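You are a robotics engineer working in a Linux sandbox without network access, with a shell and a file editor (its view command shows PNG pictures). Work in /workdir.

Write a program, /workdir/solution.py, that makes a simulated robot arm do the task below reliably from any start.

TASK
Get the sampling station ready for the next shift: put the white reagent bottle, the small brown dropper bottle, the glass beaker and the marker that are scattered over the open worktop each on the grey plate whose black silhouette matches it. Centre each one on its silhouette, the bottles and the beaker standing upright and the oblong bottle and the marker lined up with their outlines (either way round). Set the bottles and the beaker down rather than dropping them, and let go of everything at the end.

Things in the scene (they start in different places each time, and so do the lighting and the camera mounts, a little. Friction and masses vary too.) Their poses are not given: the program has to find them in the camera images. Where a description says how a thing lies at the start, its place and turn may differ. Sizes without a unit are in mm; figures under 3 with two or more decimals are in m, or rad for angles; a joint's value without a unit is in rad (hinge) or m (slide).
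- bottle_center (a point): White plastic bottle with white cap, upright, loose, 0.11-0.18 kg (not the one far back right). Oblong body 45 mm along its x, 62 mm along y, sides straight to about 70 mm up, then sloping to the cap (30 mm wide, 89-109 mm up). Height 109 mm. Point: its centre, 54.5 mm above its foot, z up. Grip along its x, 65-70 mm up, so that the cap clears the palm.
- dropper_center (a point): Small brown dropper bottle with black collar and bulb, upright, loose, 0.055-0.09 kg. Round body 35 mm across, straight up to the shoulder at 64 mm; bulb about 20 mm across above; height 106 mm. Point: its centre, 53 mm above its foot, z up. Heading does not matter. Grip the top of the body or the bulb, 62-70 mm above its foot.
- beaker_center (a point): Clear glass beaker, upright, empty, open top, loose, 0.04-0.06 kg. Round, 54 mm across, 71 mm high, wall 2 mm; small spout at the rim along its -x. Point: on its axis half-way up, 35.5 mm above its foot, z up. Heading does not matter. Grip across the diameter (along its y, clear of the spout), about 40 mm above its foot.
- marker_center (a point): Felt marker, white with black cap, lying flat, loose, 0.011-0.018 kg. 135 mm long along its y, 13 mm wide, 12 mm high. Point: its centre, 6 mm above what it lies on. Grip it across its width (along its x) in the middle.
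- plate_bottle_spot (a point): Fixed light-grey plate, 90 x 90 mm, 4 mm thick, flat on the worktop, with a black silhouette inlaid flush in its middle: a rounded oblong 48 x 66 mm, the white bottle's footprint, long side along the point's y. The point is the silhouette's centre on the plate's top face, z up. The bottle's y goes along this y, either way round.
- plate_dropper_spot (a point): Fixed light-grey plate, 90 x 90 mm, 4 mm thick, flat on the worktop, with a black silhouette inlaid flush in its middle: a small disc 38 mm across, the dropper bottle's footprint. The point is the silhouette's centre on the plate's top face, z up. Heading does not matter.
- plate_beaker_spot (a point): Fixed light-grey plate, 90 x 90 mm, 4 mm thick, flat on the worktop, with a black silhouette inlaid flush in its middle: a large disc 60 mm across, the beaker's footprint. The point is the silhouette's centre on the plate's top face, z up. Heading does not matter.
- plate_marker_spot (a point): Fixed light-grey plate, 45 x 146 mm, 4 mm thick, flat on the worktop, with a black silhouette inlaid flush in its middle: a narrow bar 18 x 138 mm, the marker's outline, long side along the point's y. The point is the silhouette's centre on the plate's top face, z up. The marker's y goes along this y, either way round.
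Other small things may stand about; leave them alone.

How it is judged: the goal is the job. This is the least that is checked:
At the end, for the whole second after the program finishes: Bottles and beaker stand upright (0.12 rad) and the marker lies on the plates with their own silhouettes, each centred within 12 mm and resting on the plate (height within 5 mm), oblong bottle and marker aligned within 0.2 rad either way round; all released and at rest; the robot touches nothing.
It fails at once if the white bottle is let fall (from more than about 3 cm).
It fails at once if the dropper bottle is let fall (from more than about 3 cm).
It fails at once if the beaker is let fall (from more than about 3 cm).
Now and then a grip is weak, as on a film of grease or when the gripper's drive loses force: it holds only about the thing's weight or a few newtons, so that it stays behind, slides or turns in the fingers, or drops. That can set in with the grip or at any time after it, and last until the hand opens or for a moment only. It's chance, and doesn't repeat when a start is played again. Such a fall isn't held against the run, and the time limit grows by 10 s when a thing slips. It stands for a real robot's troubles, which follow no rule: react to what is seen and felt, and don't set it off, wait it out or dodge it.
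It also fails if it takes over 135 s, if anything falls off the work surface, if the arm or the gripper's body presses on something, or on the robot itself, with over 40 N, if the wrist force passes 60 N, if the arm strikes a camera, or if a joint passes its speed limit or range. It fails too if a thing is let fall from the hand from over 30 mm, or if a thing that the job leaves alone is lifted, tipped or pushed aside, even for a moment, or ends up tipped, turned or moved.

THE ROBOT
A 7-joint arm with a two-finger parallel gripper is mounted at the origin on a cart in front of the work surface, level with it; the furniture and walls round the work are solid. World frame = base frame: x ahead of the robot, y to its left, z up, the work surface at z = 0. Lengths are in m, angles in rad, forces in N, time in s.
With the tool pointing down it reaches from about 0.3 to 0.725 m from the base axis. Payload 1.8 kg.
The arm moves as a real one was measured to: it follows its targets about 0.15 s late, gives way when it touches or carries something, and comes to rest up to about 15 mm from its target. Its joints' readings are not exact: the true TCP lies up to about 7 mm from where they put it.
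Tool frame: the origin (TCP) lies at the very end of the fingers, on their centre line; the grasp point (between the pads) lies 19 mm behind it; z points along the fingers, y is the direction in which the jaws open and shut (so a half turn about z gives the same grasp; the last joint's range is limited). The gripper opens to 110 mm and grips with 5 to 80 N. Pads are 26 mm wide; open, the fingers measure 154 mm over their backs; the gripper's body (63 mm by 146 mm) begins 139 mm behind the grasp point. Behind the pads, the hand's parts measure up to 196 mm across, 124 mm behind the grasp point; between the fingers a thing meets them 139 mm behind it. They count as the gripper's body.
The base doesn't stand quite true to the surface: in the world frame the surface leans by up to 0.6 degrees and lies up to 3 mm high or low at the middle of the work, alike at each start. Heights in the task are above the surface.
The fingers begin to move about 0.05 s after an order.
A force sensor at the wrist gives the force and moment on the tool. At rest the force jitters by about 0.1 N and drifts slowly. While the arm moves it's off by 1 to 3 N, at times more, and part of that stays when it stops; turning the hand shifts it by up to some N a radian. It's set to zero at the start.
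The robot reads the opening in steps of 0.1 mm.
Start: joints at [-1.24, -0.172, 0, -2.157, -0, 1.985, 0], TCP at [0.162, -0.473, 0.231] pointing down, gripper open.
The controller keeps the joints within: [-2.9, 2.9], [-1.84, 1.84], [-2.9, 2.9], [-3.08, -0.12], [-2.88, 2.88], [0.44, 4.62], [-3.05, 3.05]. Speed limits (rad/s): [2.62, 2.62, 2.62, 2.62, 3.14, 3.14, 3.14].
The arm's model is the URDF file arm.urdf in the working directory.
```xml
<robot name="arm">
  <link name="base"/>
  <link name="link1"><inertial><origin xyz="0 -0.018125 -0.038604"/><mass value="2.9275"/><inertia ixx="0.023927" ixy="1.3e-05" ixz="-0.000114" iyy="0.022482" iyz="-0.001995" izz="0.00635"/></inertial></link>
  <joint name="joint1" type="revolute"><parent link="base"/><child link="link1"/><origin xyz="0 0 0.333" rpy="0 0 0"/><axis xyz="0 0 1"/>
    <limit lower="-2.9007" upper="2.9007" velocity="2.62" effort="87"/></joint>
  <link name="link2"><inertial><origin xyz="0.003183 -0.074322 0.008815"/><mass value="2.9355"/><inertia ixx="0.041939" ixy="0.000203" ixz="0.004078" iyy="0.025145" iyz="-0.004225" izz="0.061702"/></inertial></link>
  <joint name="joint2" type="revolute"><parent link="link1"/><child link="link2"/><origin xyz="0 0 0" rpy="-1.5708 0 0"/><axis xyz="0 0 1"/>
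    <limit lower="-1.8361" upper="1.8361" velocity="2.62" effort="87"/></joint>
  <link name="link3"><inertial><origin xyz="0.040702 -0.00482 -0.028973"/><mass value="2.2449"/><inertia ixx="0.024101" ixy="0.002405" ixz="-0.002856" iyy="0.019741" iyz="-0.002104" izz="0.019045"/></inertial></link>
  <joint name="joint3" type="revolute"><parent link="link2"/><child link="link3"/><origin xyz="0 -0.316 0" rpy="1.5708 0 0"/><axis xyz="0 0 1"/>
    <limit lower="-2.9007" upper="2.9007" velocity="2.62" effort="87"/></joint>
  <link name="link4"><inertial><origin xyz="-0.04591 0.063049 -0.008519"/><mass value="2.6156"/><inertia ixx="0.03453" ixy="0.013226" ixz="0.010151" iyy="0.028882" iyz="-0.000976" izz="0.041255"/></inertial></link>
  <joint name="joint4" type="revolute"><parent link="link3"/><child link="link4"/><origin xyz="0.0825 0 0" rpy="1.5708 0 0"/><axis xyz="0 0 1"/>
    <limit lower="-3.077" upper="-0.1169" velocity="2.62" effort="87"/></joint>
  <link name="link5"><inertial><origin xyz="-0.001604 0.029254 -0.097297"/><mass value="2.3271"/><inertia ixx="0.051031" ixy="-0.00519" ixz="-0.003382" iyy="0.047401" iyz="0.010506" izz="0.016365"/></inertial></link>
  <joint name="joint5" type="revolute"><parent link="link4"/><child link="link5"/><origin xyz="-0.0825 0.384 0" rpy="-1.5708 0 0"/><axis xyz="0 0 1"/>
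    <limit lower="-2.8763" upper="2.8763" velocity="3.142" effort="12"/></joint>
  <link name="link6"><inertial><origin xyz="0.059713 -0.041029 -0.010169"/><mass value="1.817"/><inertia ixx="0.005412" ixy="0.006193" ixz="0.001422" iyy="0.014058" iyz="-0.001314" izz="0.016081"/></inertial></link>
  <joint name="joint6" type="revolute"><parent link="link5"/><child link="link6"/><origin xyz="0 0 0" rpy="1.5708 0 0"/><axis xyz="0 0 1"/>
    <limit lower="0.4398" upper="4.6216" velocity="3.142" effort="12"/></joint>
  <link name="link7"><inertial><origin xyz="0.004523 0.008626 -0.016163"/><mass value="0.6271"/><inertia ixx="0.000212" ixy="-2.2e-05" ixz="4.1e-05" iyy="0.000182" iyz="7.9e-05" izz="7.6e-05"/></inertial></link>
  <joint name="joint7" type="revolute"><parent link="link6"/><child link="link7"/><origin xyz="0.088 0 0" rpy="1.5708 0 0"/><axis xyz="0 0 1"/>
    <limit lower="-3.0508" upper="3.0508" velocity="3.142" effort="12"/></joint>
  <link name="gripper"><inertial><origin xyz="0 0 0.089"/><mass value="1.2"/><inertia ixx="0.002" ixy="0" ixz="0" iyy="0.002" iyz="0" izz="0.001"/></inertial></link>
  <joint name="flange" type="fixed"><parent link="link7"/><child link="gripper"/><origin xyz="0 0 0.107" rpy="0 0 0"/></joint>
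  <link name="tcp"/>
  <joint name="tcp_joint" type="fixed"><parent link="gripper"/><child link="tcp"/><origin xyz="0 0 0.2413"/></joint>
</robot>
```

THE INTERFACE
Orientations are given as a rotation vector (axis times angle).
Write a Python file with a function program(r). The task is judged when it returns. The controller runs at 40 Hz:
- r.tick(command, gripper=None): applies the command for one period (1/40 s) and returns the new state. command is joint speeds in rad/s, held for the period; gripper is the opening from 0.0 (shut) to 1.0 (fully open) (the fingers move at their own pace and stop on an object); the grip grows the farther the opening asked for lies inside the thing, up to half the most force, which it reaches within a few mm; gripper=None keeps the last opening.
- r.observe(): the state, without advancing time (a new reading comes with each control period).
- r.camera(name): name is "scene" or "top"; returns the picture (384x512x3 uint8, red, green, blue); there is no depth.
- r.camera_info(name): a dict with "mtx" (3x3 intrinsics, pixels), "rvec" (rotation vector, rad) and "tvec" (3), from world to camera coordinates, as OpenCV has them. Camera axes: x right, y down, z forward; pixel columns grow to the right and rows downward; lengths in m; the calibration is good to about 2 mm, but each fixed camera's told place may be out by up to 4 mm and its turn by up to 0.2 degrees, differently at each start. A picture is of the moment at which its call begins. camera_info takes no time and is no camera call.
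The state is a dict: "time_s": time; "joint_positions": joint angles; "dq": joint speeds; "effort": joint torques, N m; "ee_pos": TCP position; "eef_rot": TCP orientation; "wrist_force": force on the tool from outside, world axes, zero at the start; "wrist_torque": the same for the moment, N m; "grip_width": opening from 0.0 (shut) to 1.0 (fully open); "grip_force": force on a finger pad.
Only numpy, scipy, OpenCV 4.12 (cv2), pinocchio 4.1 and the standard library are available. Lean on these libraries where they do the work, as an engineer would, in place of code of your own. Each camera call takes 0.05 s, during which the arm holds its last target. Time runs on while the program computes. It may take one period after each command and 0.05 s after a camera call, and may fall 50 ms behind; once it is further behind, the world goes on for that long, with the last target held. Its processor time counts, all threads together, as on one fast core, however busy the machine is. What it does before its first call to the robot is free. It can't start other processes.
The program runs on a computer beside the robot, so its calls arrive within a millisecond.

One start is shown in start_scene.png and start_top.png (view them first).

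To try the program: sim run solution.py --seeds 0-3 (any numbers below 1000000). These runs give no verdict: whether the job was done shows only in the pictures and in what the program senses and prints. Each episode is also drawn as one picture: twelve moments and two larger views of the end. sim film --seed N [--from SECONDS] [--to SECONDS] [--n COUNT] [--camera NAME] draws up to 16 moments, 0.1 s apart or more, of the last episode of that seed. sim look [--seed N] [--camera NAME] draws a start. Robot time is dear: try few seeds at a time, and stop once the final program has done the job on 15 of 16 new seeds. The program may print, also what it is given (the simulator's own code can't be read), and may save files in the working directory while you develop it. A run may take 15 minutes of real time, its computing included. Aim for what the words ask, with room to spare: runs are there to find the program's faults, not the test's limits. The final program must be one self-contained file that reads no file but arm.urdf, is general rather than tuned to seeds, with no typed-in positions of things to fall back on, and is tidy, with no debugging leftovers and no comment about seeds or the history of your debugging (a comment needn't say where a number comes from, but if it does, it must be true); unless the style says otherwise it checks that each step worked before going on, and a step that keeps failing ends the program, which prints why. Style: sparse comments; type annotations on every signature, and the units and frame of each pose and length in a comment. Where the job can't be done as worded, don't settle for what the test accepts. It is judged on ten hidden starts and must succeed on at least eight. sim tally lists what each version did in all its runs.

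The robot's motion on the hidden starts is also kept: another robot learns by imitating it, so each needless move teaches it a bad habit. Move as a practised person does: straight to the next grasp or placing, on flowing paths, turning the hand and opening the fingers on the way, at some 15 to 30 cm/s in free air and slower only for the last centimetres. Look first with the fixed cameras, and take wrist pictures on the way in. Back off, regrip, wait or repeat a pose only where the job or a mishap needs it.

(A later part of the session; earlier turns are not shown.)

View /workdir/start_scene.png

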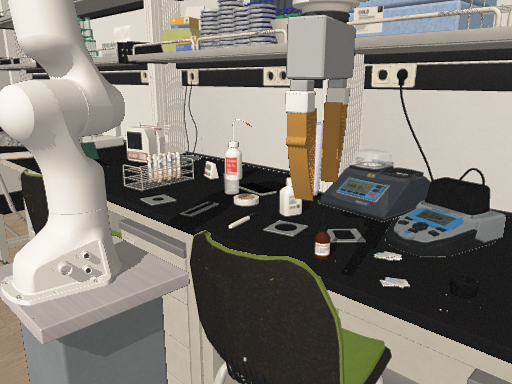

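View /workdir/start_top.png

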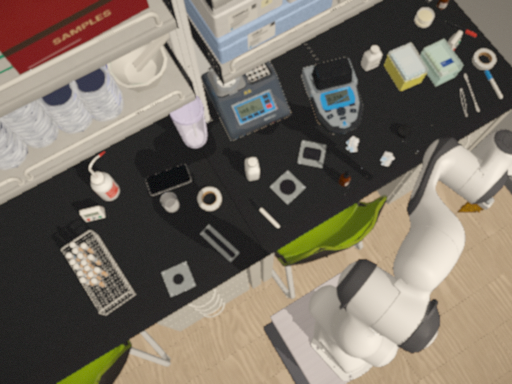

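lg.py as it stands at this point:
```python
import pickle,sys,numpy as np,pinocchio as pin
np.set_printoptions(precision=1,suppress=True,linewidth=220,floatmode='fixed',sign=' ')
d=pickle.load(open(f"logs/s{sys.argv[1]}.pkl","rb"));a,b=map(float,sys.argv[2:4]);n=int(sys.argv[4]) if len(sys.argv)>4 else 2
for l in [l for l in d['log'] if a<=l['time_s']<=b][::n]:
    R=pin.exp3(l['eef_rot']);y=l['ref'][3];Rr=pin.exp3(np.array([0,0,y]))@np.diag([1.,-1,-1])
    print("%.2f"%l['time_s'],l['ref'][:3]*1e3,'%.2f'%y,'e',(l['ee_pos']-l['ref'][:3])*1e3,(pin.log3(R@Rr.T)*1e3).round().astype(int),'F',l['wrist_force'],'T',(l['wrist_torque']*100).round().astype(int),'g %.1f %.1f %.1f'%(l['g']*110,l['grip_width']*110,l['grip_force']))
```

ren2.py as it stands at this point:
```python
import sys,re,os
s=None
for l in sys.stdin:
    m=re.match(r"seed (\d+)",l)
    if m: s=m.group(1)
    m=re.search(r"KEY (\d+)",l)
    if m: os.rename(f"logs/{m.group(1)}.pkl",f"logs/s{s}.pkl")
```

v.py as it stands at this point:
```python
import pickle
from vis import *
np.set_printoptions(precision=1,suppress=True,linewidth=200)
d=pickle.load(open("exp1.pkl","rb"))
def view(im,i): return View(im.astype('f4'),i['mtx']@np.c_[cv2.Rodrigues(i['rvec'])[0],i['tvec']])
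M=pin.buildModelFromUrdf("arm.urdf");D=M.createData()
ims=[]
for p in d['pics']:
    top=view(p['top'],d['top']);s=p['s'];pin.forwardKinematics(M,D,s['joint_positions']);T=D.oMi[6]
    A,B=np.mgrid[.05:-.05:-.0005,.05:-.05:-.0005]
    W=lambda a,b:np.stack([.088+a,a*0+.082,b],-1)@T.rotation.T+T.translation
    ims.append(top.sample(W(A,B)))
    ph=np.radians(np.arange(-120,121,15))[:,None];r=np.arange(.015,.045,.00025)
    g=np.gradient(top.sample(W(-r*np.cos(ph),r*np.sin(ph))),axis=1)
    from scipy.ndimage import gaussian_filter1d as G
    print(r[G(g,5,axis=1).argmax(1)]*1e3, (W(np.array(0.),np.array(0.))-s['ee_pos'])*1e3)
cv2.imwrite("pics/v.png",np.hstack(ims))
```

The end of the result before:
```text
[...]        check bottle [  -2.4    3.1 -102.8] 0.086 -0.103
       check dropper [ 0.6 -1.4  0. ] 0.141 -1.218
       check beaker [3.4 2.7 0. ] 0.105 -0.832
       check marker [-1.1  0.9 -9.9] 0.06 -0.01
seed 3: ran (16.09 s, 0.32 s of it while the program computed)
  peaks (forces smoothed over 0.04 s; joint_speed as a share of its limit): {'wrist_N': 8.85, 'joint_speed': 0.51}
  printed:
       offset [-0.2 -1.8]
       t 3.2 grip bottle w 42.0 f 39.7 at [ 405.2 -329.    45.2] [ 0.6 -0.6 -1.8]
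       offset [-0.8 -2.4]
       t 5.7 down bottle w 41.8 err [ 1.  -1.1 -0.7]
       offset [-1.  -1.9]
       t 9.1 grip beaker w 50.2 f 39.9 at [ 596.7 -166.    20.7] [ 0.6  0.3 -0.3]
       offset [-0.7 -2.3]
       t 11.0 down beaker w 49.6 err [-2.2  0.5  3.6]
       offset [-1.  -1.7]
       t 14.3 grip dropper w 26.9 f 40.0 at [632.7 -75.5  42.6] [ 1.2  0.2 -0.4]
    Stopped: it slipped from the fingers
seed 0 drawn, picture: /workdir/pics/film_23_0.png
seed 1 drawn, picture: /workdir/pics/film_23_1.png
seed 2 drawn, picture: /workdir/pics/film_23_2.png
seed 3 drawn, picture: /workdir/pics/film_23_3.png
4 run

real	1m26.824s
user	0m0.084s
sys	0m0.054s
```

```bash
cd /workdir; python lg.py 3 13.6 17 1; python lg.py 2 16.2 19.3 2; cat > ends.py <<'E'
import pickle,sys
exec(open('vis.py').read())
rows=[]
for s in sys.argv[1:]:
    d=pickle.load(open(f"logs/s{s}.pkl","rb"));V=lambda n,im:View(im.astype('f4'),d[n]['mtx']@np.c_[cv2.Rodrigues(d[n]['rvec'])[0],d[n]['tvec']])
    first=V('top',d['pics'][0][2]);last=V('top',d['pics'][-1][2]);sc=V('scene',d['pics'][-2][2]);ims=[]
    for n,sh in PLATES.items():
        p=refine(first,sh,search(first.worktop_map(),sh)[0])[0]
        for v,S in((last,51 if n=='marker' else 41),(sc,61)):
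            c=v.project(np.r_[p[:2],.03*(n!='marker')]).round();k=230/S
            im=cv2.resize((255*(cv2.getRectSubPix(v.image,(S,S),tuple(c))/255)**.7).astype('u1'),(230,230),interpolation=cv2.INTER_CUBIC)
            if v is last and n!='marker':
                for l in outlines(v,SHAPES[n],p,.004)[::3 if n!='beaker' else 1]: cv2.polylines(im,[(((l-c+S//2+.5)*k-.5)*16).astype('i4')],True,(0,255,0),1,cv2.LINE_AA,4)
            ims.append(im)
    cv2.putText(ims[0],s,(2,20),0,.7,(255,255,0),2);rows.append(np.hstack(ims))
cv2.imwrite("pics/v.png",np.vstack(rows)[...,::-1])
E
python ends.py 0 1 2 3
```

View /workdir/pics/v.png

View /workdir/pics/film_23_3.png

```text
13.62 [631.5 -75.8  43.0] -1.93 e [ 1.7  0.2  0.3] [-1  0 -7] F [ 0.3 -0.9 -1.6] T [-1 -8  1] g 65.0 65.1 0.0
13.64 [631.5 -75.8  43.0] -1.93 e [ 1.8  0.1  0.3] [-1  0 -7] F [ 0.4 -0.5 -0.9] T [-2 -4  0] g 65.0 65.1 0.0
13.67 [631.5 -75.8  43.0] -1.93 e [ 1.8  0.1  0.3] [-1  0 -7] F [ 0.4 -0.6  0.1] T [-2 -6  1] g 65.0 65.1 0.0
13.69 [631.5 -75.8  43.0] -1.93 e [ 2.0  0.1  0.3] [-1 -1 -7] F [ 0.3 -0.7 -0.1] T [ -2 -11   1] g 62.8 65.1 0.0
13.72 [631.5 -75.8  43.0] -1.93 e [ 2.1  0.1  0.3] [-1 -1 -7] F [ 0.0 -0.6 -0.7] T [-1 -2  0] g 60.5 65.1 0.0
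13.74 [631.5 -75.8  43.0] -1.93 e [ 2.0  0.1  0.3] [-1 -1 -7] F [ 0.2 -0.8 -0.1] T [-2 -6  1] g 58.2 64.1 0.0
13.77 [631.5 -75.8  43.0] -1.93 e [ 2.0  0.1  0.3] [-1 -1 -7] F [-0.1 -0.9  0.0] T [-3 -4  0] g 56.0 62.6 0.0
13.79 [631.5 -75.8  43.0] -1.93 e [ 2.0  0.1  0.3] [-1 -1 -7] F [ 0.1 -0.7 -0.1] T [-2 -6  0] g 53.7 60.9 0.0
13.82 [631.5 -75.8  43.0] -1.93 e [ 2.0  0.1  0.3] [-1 -1 -7] F [ 0.2 -0.8 -0.1] T [-1 -3  0] g 51.5 58.9 0.0
13.84 [631.5 -75.8  43.0] -1.93 e [ 1.9  0.1  0.2] [-1  0 -7] F [ 0.2 -0.7 -0.4] T [-2 -6  0] g 49.2 56.8 0.0
13.87 [631.5 -75.8  43.0] -1.93 e [ 1.9  0.1  0.2] [-1  0 -7] F [ 0.0 -0.7 -0.4] T [-2 -5  0] g 47.0 54.6 0.0
13.89 [631.5 -75.8  43.0] -1.93 e [ 1.9  0.1  0.2] [-1  0 -7] F [ 0.2 -0.7 -0.3] T [-2 -6  0] g 44.7 52.5 0.0
13.92 [631.5 -75.8  43.0] -1.93 e [ 1.8  0.1  0.2] [-1  0 -7] F [ 0.2 -0.5 -0.2] T [ 0 -5  0] g 42.5 50.2 0.0
13.94 [631.5 -75.8  43.0] -1.93 e [ 1.8  0.1  0.1] [-1  0 -7] F [ 0.0 -0.6 -0.3] T [-1 -6  0] g 40.2 48.0 0.0
13.97 [631.5 -75.8  43.0] -1.93 e [ 1.7  0.2  0.0] [-1  0 -7] F [ 0.1 -0.6 -0.3] T [-2 -5  1] g 38.0 45.8 0.0
13.99 [631.5 -75.8  43.0] -1.93 e [ 1.6  0.2  0.0] [-1  0 -7] F [ 0.1 -0.6 -0.1] T [-1 -6  1] g 35.7 43.5 0.0
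14.02 [631.5 -75.8  43.0] -1.93 e [ 1.5  0.2 -0.1] [-1  0 -7] F [ 0.2 -0.4 -0.1] T [-1 -6  1] g 33.5 41.2 0.0
14.04 [631.5 -75.8  43.0] -1.93 e [ 1.5  0.2 -0.1] [-1  0 -7] F [-0.0 -0.4 -0.2] T [-2 -5  0] g 31.2 39.0 0.0
14.07 [631.5 -75.8  43.0] -1.93 e [ 1.4  0.2 -0.2] [-1  1 -7] F [-0.2 -0.4 -0.2] T [-1 -5  1] g 29.0 36.8 0.0
14.09 [631.5 -75.8  43.0] -1.93 e [ 1.3  0.2 -0.3] [-1  1 -7] F [-0.2 -0.4 -0.4] T [-1 -6  0] g 26.7 34.4 0.1
14.12 [631.5 -75.8  43.0] -1.93 e [ 1.3  0.2 -0.3] [-1  1 -7] F [-0.5 -0.1 -0.2] T [ 3  6  0] g 24.5 32.2 2.3
14.14 [631.5 -75.8  43.0] -1.93 e [ 1.2  0.2 -0.4] [-1  1 -7] F [-0.3 -0.4  0.4] T [ 1  2  1] g 22.2 30.1 13.2
14.17 [631.5 -75.8  43.0] -1.93 e [ 1.2  0.2 -0.3] [-1  1 -7] F [-0.4 -0.3  0.5] T [ 1  7  1] g 20.0 28.0 32.1
14.19 [631.5 -75.8  43.0] -1.93 e [ 1.2  0.2 -0.4] [-1  1 -7] F [-0.2 -0.3  0.6] T [ 0  5  0] g 10.0 27.0 40.1
14.22 [631.5 -75.8  43.0] -1.93 e [ 1.2  0.2 -0.4] [-1  1 -7] F [-0.4 -0.2  0.5] T [-1  4  1] g 0.0 26.9 40.0
14.24 [631.5 -75.8  43.0] -1.93 e [ 1.2  0.2 -0.4] [-1  1 -7] F [-0.2 -0.4  0.3] T [-1  6  0] g 0.0 26.9 40.0
14.27 [631.5 -75.8  43.0] -1.93 e [ 1.2  0.2 -0.4] [-1  1 -7] F [-0.4 -0.2  0.5] T [ 0  5  0] g 0.0 26.9 40.0
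14.29 [631.5 -75.8  43.0] -1.93 e [ 1.2  0.2 -0.4] [-1  1 -7] F [-0.1 -0.4  0.4] T [ 0  5  0] g 0.0 26.9 40.0
14.32 [631.5 -75.8  43.0] -1.93 e [ 1.2  0.2 -0.4] [-1  1 -7] F [ 0.1 -0.6  0.6] T [-4 -3  0] g 0.0 27.4 29.8
14.34 [631.5 -75.8  43.2] -1.93 e [ 1.2  0.2 -0.5] [-1  1 -7] F [ 0.1 -0.4  0.4] T [-5 -4  1] g 0.0 29.5 12.2
14.37 [631.5 -75.8  43.4] -1.93 e [ 1.2  0.2 -0.7] [-1  1 -7] F [ 0.2 -0.5  0.1] T [-4 -5  0] g 0.0 31.2 4.9
14.39 [631.5 -75.8  43.8] -1.93 e [ 1.2  0.2 -1.2] [-1  1 -7] F [-0.0 -0.5 -0.0] T [-2 -6  0] g 0.0 32.0 2.8
14.42 [631.5 -75.8  44.4] -1.93 e [ 1.1  0.2 -1.8] [-1  1 -7] F [ 0.1 -0.6  0.0] T [-1 -5  0] g 0.0 32.2 2.2
14.44 [631.6 -75.7  45.4] -1.93 e [ 1.1  0.2 -2.8] [-1  1 -7] F [ 0.1 -0.5 -0.2] T [-2 -5  1] g 0.0 32.3 2.1
14.47 [631.6 -75.7  46.6] -1.93 e [ 1.1  0.2 -3.9] [-1  1 -7] F [ 0.1 -0.5 -0.7] T [-2 -4  1] g 0.0 32.3 2.0
14.49 [631.7 -75.7  48.2] -1.93 e [ 1.1  0.1 -5.3] [-1  0 -7] F [ 0.1 -0.2 -1.2] T [ 0  0  0] g 0.0 32.3 2.0
14.52 [631.7 -75.5  50.2] -1.93 e [ 1.3 -0.0 -6.8] [-1  0 -7] F [-0.4 -0.3 -1.4] T [ 1  4  0] g 0.0 32.3 2.0
14.54 [631.7 -75.2  52.5] -1.93 e [ 1.6 -0.4 -8.3] [-1 -1 -7] F [-0.4 -0.4 -1.9] T [ 2  4  0] g 0.0 32.2 2.0
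14.57 [631.7 -74.7  55.1] -1.93 e [ 2.1 -1.0 -9.6] [-1 -3 -7] F [ 0.5 -1.1 -1.9] T [ -1 -11   1] g 0.0 32.1 1.9
14.59 [631.6 -73.8  57.8] -1.93 e [  2.4  -1.9 -10.8] [-1 -4 -7] F [ 0.6 -1.0 -2.0] T [ -2 -13   0] g 0.0 31.8 1.9
14.62 [631.5 -72.5  60.8] -1.93 e [  2.5  -3.2 -11.5] [-1 -5 -7] F [ 0.7 -1.6 -2.3] T [ -8 -14   0] g 0.0 31.5 1.9
14.64 [631.2 -70.7  63.8] -1.93 e [  2.5  -4.8 -11.8] [-1 -5 -7] F [ 0.2 -1.8 -2.1] T [-13 -13   1] g 0.0 30.5 1.8
14.67 [630.8 -68.3  66.8] -1.93 e [  2.7  -6.7 -11.6] [-1 -5 -6] F [ 0.6 -2.0 -0.7] T [-18 -12   0] g 0.0 26.8 2.2
14.69 [630.2 -65.3  69.7] -1.93 e [  3.1  -9.0 -10.8] [-1 -5 -5] F [ 0.4 -2.3 -0.6] T [-25 -23   0] g 0.0 22.8 1.8
16.20 [ 482.7  326.7   47.0] 0.53 e [-1.0 -1.9 -3.3] [-2  1 20] F [-0.6  1.2  0.4] T [ 3  5  0] g 52.5 60.2 0.0
16.25 [ 482.7  326.7   47.0] 0.53 e [-0.9 -1.8 -3.3] [-2  1 20] F [-0.5  1.1  0.2] T [ 3  6  0] g 48.0 55.8 0.0
16.30 [ 482.7  326.7   47.0] 0.53 e [-0.8 -1.7 -3.2] [-2  1 20] F [-0.4  1.1  0.3] T [ 3  5  0] g 43.5 51.2 0.0
16.35 [ 482.7  326.7   47.0] 0.53 e [-0.7 -1.6 -3.1] [-1  0 20] F [-0.3  1.1  0.3] T [ 3  6  0] g 39.0 46.8 0.0
16.40 [ 482.7  326.7   47.0] 0.53 e [-0.5 -1.4 -2.9] [-1  0 20] F [ 0.2  1.0 -1.1] T [-5 -9  1] g 34.5 42.3 20.3
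16.45 [ 482.7  326.7   47.0] 0.53 e [-0.5 -1.4 -2.9] [-1  0 20] F [-0.5  1.2 -1.2] T [ 6  8  0] g 14.5 41.8 39.8
16.50 [ 482.7  326.7   47.0] 0.53 e [-0.5 -1.3 -2.9] [-1  0 20] F [-0.2  1.0 -1.4] T [ 2  5  0] g 0.0 41.8 39.8
16.55 [ 482.7  326.7   47.0] 0.53 e [-0.5 -1.3 -2.9] [-1  0 20] F [-0.2  1.0 -1.5] T [ 2  4  0] g 0.0 41.8 39.8
16.60 [ 482.7  326.7   47.4] 0.53 e [-0.5 -1.2 -3.2] [-1  0 20] F [-0.5  1.1 -1.6] T [ 2  5  0] g 0.0 41.8 39.8
16.65 [ 482.6  326.6   48.4] 0.53 e [-0.4 -1.0 -4.1] [-1  0 21] F [-0.6  1.0 -1.8] T [ 2  8  0] g 0.0 41.8 39.8
16.70 [ 482.6  326.5   50.6] 0.53 e [ 0.0 -0.5 -5.8] [ 0 -1 21] F [-0.9  1.1 -2.2] T [ 2  8  0] g 0.0 41.8 39.8
16.75 [ 482.6  326.2   54.2] 0.53 e [ 0.7  0.3 -7.9] [ 1 -3 20] F [-1.2  0.7 -2.6] T [  1  10   0] g 0.0 41.8 39.8
16.80 [ 483.0  325.3   58.9] 0.53 e [ 1.2  1.8 -9.7] [ 3 -6 19] F [-0.9  1.2 -3.6] T [10 -3  0] g 0.0 41.8 39.8
16.85 [ 484.0  323.2   64.6] 0.53 e [  0.1   3.9 -10.4] [ 3 -6 15] F [-0.4  0.8 -3.3] T [ 6  5  0] g 0.0 41.8 39.8
16.90 [ 486.1  319.3   70.4] 0.54 e [-2.2  7.1 -9.5] [ 2 -4  7] F [-1.9  1.4 -0.5] T [16 18 -1] g 0.0 41.8 39.8
16.95 [ 489.4  313.3   76.0] 0.55 e [-4.9 11.2 -7.0] [ 1 -3 -9] F [-1.0  2.7 -1.5] T [ 29  22   0] g 0.0 41.8 39.8
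17.00 [ 494.0  305.2   81.0] 0.57 e [-7.4 15.2 -3.8] [  1  -2 -26] F [-1.0  2.9 -1.6] T [ 38  24   0] g 0.0 41.8 39.8
17.05 [ 499.7  295.4   85.1] 0.59 e [-9.4 18.2 -0.7] [  0  -2 -39] F [-1.4  4.3  0.1] T [ 38  23   0] g 0.0 41.8 39.8
17.10 [ 506.0  284.4   88.6] 0.61 e [-10.7  19.5   1.4] [  0  -1 -48] F [-0.8  5.4 -0.6] T [ 31  19   0] g 0.0 41.8 39.8
17.15 [ 512.8  272.7   91.5] 0.63 e [-11.1  19.1   2.6] [  0  -1 -52] F [-2.4  2.5 -0.8] T [ 19  14   0] g 0.0 41.8 39.8
17.20 [ 519.7  260.8   93.8] 0.66 e [-11.0  17.8   2.9] [  0   0 -54] F [-2.1  1.4 -1.4] T [ 6  8  0] g 0.0 41.8 39.8
17.25 [ 526.7  248.9   95.4] 0.68 e [-10.7  16.1   2.9] [ -1   0 -53] F [-0.4  2.0 -1.3] T [-3  4  0] g 0.0 41.8 39.8
17.30 [ 533.7  236.8   96.3] 0.71 e [-10.7  15.0   3.0] [ -1   1 -52] F [-0.3  1.1 -0.7] T [-6  0  0] g 0.0 41.8 39.8
17.35 [ 540.7  224.8   96.5] 0.73 e [-11.2  14.4   3.8] [ -1   1 -51] F [-0.7  3.1 -2.1] T [-5  0  0] g 0.0 41.8 39.8
17.40 [ 547.7  212.8   96.0] 0.76 e [-12.0  14.5   5.0] [ -1   0 -50] F [-0.9  1.5 -0.9] T [-5  7  0] g 0.0 41.8 39.8
17.45 [ 554.7  200.8   94.8] 0.78 e [-12.6  15.0   6.4] [ -1   0 -49] F [-0.7  1.7 -2.4] T [-3 10  1] g 0.0 41.8 39.8
17.50 [ 561.6  188.9   92.9] 0.81 e [-12.8  15.7   7.7] [  0   0 -47] F [-0.8  1.0 -1.8] T [ 1  6  0] g 0.0 41.8 39.8
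17.55 [ 568.4  177.2   90.3] 0.83 e [-12.7  16.2   8.5] [ -1   0 -46] F [-0.1  1.9 -0.3] T [ 3  5  0] g 0.0 41.8 39.8
17.60 [ 574.7  166.3   86.9] 0.86 e [-12.3  15.8   9.3] [ -1   2 -43] F [ 0.5  1.3  0.3] T [ 1  2  1] g 0.0 41.8 39.8
17.65 [ 580.3  156.8   82.7] 0.88 e [-11.5  13.9   9.9] [ -2   5 -38] F [-0.8  0.3  0.0] T [-5 -4  1] g 0.0 41.8 39.8
17.70 [ 584.7  149.1   78.1] 0.89 e [-9.9 10.8 10.2] [ -3   7 -31] F [-0.4 -0.4 -1.8] T [-17   4   0] g 0.0 41.8 39.8
17.75 [ 587.9  143.7   73.4] 0.90 e [-7.1  7.0 10.0] [ -2   7 -23] F [-0.8 -1.3 -3.2] T [-25 -10   1] g 0.0 41.8 39.8
17.85 [ 590.1  140.3   69.0] 0.91 e [-0.9 -1.3  3.3] [-2  6 -5] F [-0.1 -0.2 -1.3] T [-31 -15   1] g 0.0 41.8 39.8
17.90 [ 591.4  138.4   65.3] 0.91 e [-0.6 -1.4  2.1] [-1  6 -2] F [-0.4 -1.3 -2.6] T [-31 -11   1] g 0.0 41.8 39.8
17.95 [ 592.0  137.7   62.5] 0.92 e [-0.6 -0.5  1.4] [-1  6  0] F [-0.6  0.1 -2.5] T [-16  -3   0] g 0.0 41.8 39.8
18.00 [ 592.2  137.5   60.3] 0.92 e [-0.7  1.2  1.4] [ 0  6  2] F [-0.8  0.9 -2.4] T [-2  0  0] g 0.0 41.8 39.8
18.05 [ 592.3  137.4   58.7] 0.92 e [-0.8  2.9  2.1] [ 1  6  4] F [-0.8  1.5 -1.7] T [ 9  5  1] g 0.0 41.8 39.8
18.10 [ 592.4  137.4   57.3] 0.92 e [-0.9  3.8  3.4] [ 1  5  5] F [-1.2  2.3 -1.7] T [ 12   7   1] g 0.0 41.8 39.8
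18.15 [ 592.5  137.3   55.9] 0.92 e [-0.7  3.7  4.8] [ 1  5  5] F [-1.0  1.6 -1.5] T [ 5  5  0] g 0.0 41.8 39.8
18.20 [ 592.6  137.3   54.5] 0.92 e [-0.4  3.2  6.0] [ 1  4  4] F [-0.8  1.2 -0.7] T [-1  3  1] g 0.0 41.8 39.8
18.25 [ 592.6  137.3   53.1] 0.92 e [-0.1  2.5  6.6] [ 1  4  2] F [-0.6  1.6 -0.4] T [-2  2  0] g 0.0 41.8 39.8
18.30 [ 592.6  137.3   51.7] 0.92 e [ 0.0  1.8  6.5] [ 1  4  1] F [-0.8  1.5 -0.6] T [-3  1  0] g 0.0 41.8 39.8
18.35 [ 592.6  137.3   50.3] 0.92 e [-0.1  1.1  5.7] [ 1  4  0] F [-0.1  0.9 -0.9] T [-4  0  0] g 0.0 41.8 39.8
18.40 [ 592.7  137.2   48.9] 0.92 e [-0.6  0.6  4.6] [ 1  4 -1] F [-0.8  0.9 -1.5] T [-4  2  0] g 0.0 41.8 39.8
18.45 [ 592.7  137.2   47.5] 0.92 e [-1.3  0.3  3.3] [ 1  5 -1] F [-0.7  1.6 -1.5] T [-4  4  0] g 0.0 41.8 39.8
18.50 [ 592.7  137.2   46.1] 0.92 e [-1.6  0.2  2.6] [ 1  5 -1] F [-5.1 -0.2 16.9] T [-79 143   3] g 0.0 41.8 40.0
18.55 [ 592.7  137.2   46.9] 0.92 e [-0.9  0.4  1.9] [ 2  2 -1] F [-2.1  1.4  4.3] T [-3 44  0] g 0.0 41.8 39.9
18.60 [ 592.7  137.2   48.5] 0.92 e [-0.5  0.5  0.4] [ 2  1 -1] F [-1.3  1.5  0.7] T [  3  20   1] g 0.0 41.8 39.9
18.65 [ 592.7  137.2   48.7] 0.92 e [-0.3  0.5  0.6] [ 2  1 -1] F [-0.8  1.2 -1.6] T [-1  3  0] g 40.1 41.8 39.9
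18.70 [ 592.7  137.2   48.7] 0.92 e [-0.3  0.5  0.7] [ 2  1 -1] F [-0.5  1.0 -0.7] T [ 0  1  1] g 44.6 41.8 39.9
18.75 [ 592.7  137.2   48.7] 0.92 e [-0.8  0.4  0.2] [ 2  2 -1] F [-1.1  1.6  1.4] T [15 -1 -1] g 49.1 43.3 6.1
18.80 [ 592.7  137.2   48.7] 0.92 e [-0.9  0.4  0.2] [ 2  2 -1] F [-0.9  1.5  0.1] T [ 0  9  1] g 53.6 46.5 0.0
18.85 [ 592.7  137.2   48.7] 0.92 e [-0.9  0.4  0.2] [ 2  2 -1] F [-0.7  1.7  0.0] T [ 1  5  1] g 58.1 50.6 0.0
18.90 [ 592.7  137.2   48.7] 0.92 e [-0.8  0.4  0.2] [ 2  2 -1] F [-0.9  1.4 -0.3] T [-4  5  0] g 62.6 54.9 0.0
18.95 [ 592.7  137.2   48.7] 0.92 e [-0.8  0.4  0.2] [ 2  2 -1] F [-0.8  2.0  0.2] T [ 2  3  1] g 67.1 59.4 0.0
19.00 [ 592.7  137.2   48.7] 0.92 e [-0.8  0.4  0.2] [ 2  2 -1] F [-1.1  1.2 -0.4] T [-5  8  1] g 71.6 63.8 0.0
19.05 [ 592.7  137.2   48.7] 0.92 e [-0.8  0.4  0.2] [ 2  2 -1] F [-1.0  1.7  0.1] T [ 3  4  0] g 69.6 68.4 0.0
19.10 [ 592.7  137.2   49.1] 0.92 e [-0.8  0.4 -0.2] [ 2  2 -1] F [-1.0  1.3 -0.2] T [-4  6  1] g 67.6 69.4 0.0
19.15 [ 592.7  137.2   50.1] 0.92 e [-0.8  0.4 -1.2] [ 2  2 -1] F [-1.1  1.6  0.0] T [ 1  6  1] g 65.6 68.5 0.0
19.20 [ 592.7  137.2   52.3] 0.92 e [-0.8  0.4 -3.3] [ 2  1 -1] F [-1.3  1.3 -0.5] T [-3  9  0] g 63.6 66.8 0.0
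19.25 [ 592.7  137.2   55.9] 0.92 e [-0.4  0.5 -6.0] [ 2  0 -1] F [-1.3  1.1 -0.9] T [-2 10  1] g 61.6 64.9 0.0
19.30 [ 592.7  137.2   61.1] 0.92 e [ 0.3  0.6 -8.9] [ 3 -2 -1] F [-0.8  1.1 -1.3] T [-1  6  1] g 59.6 63.1 0.0
```

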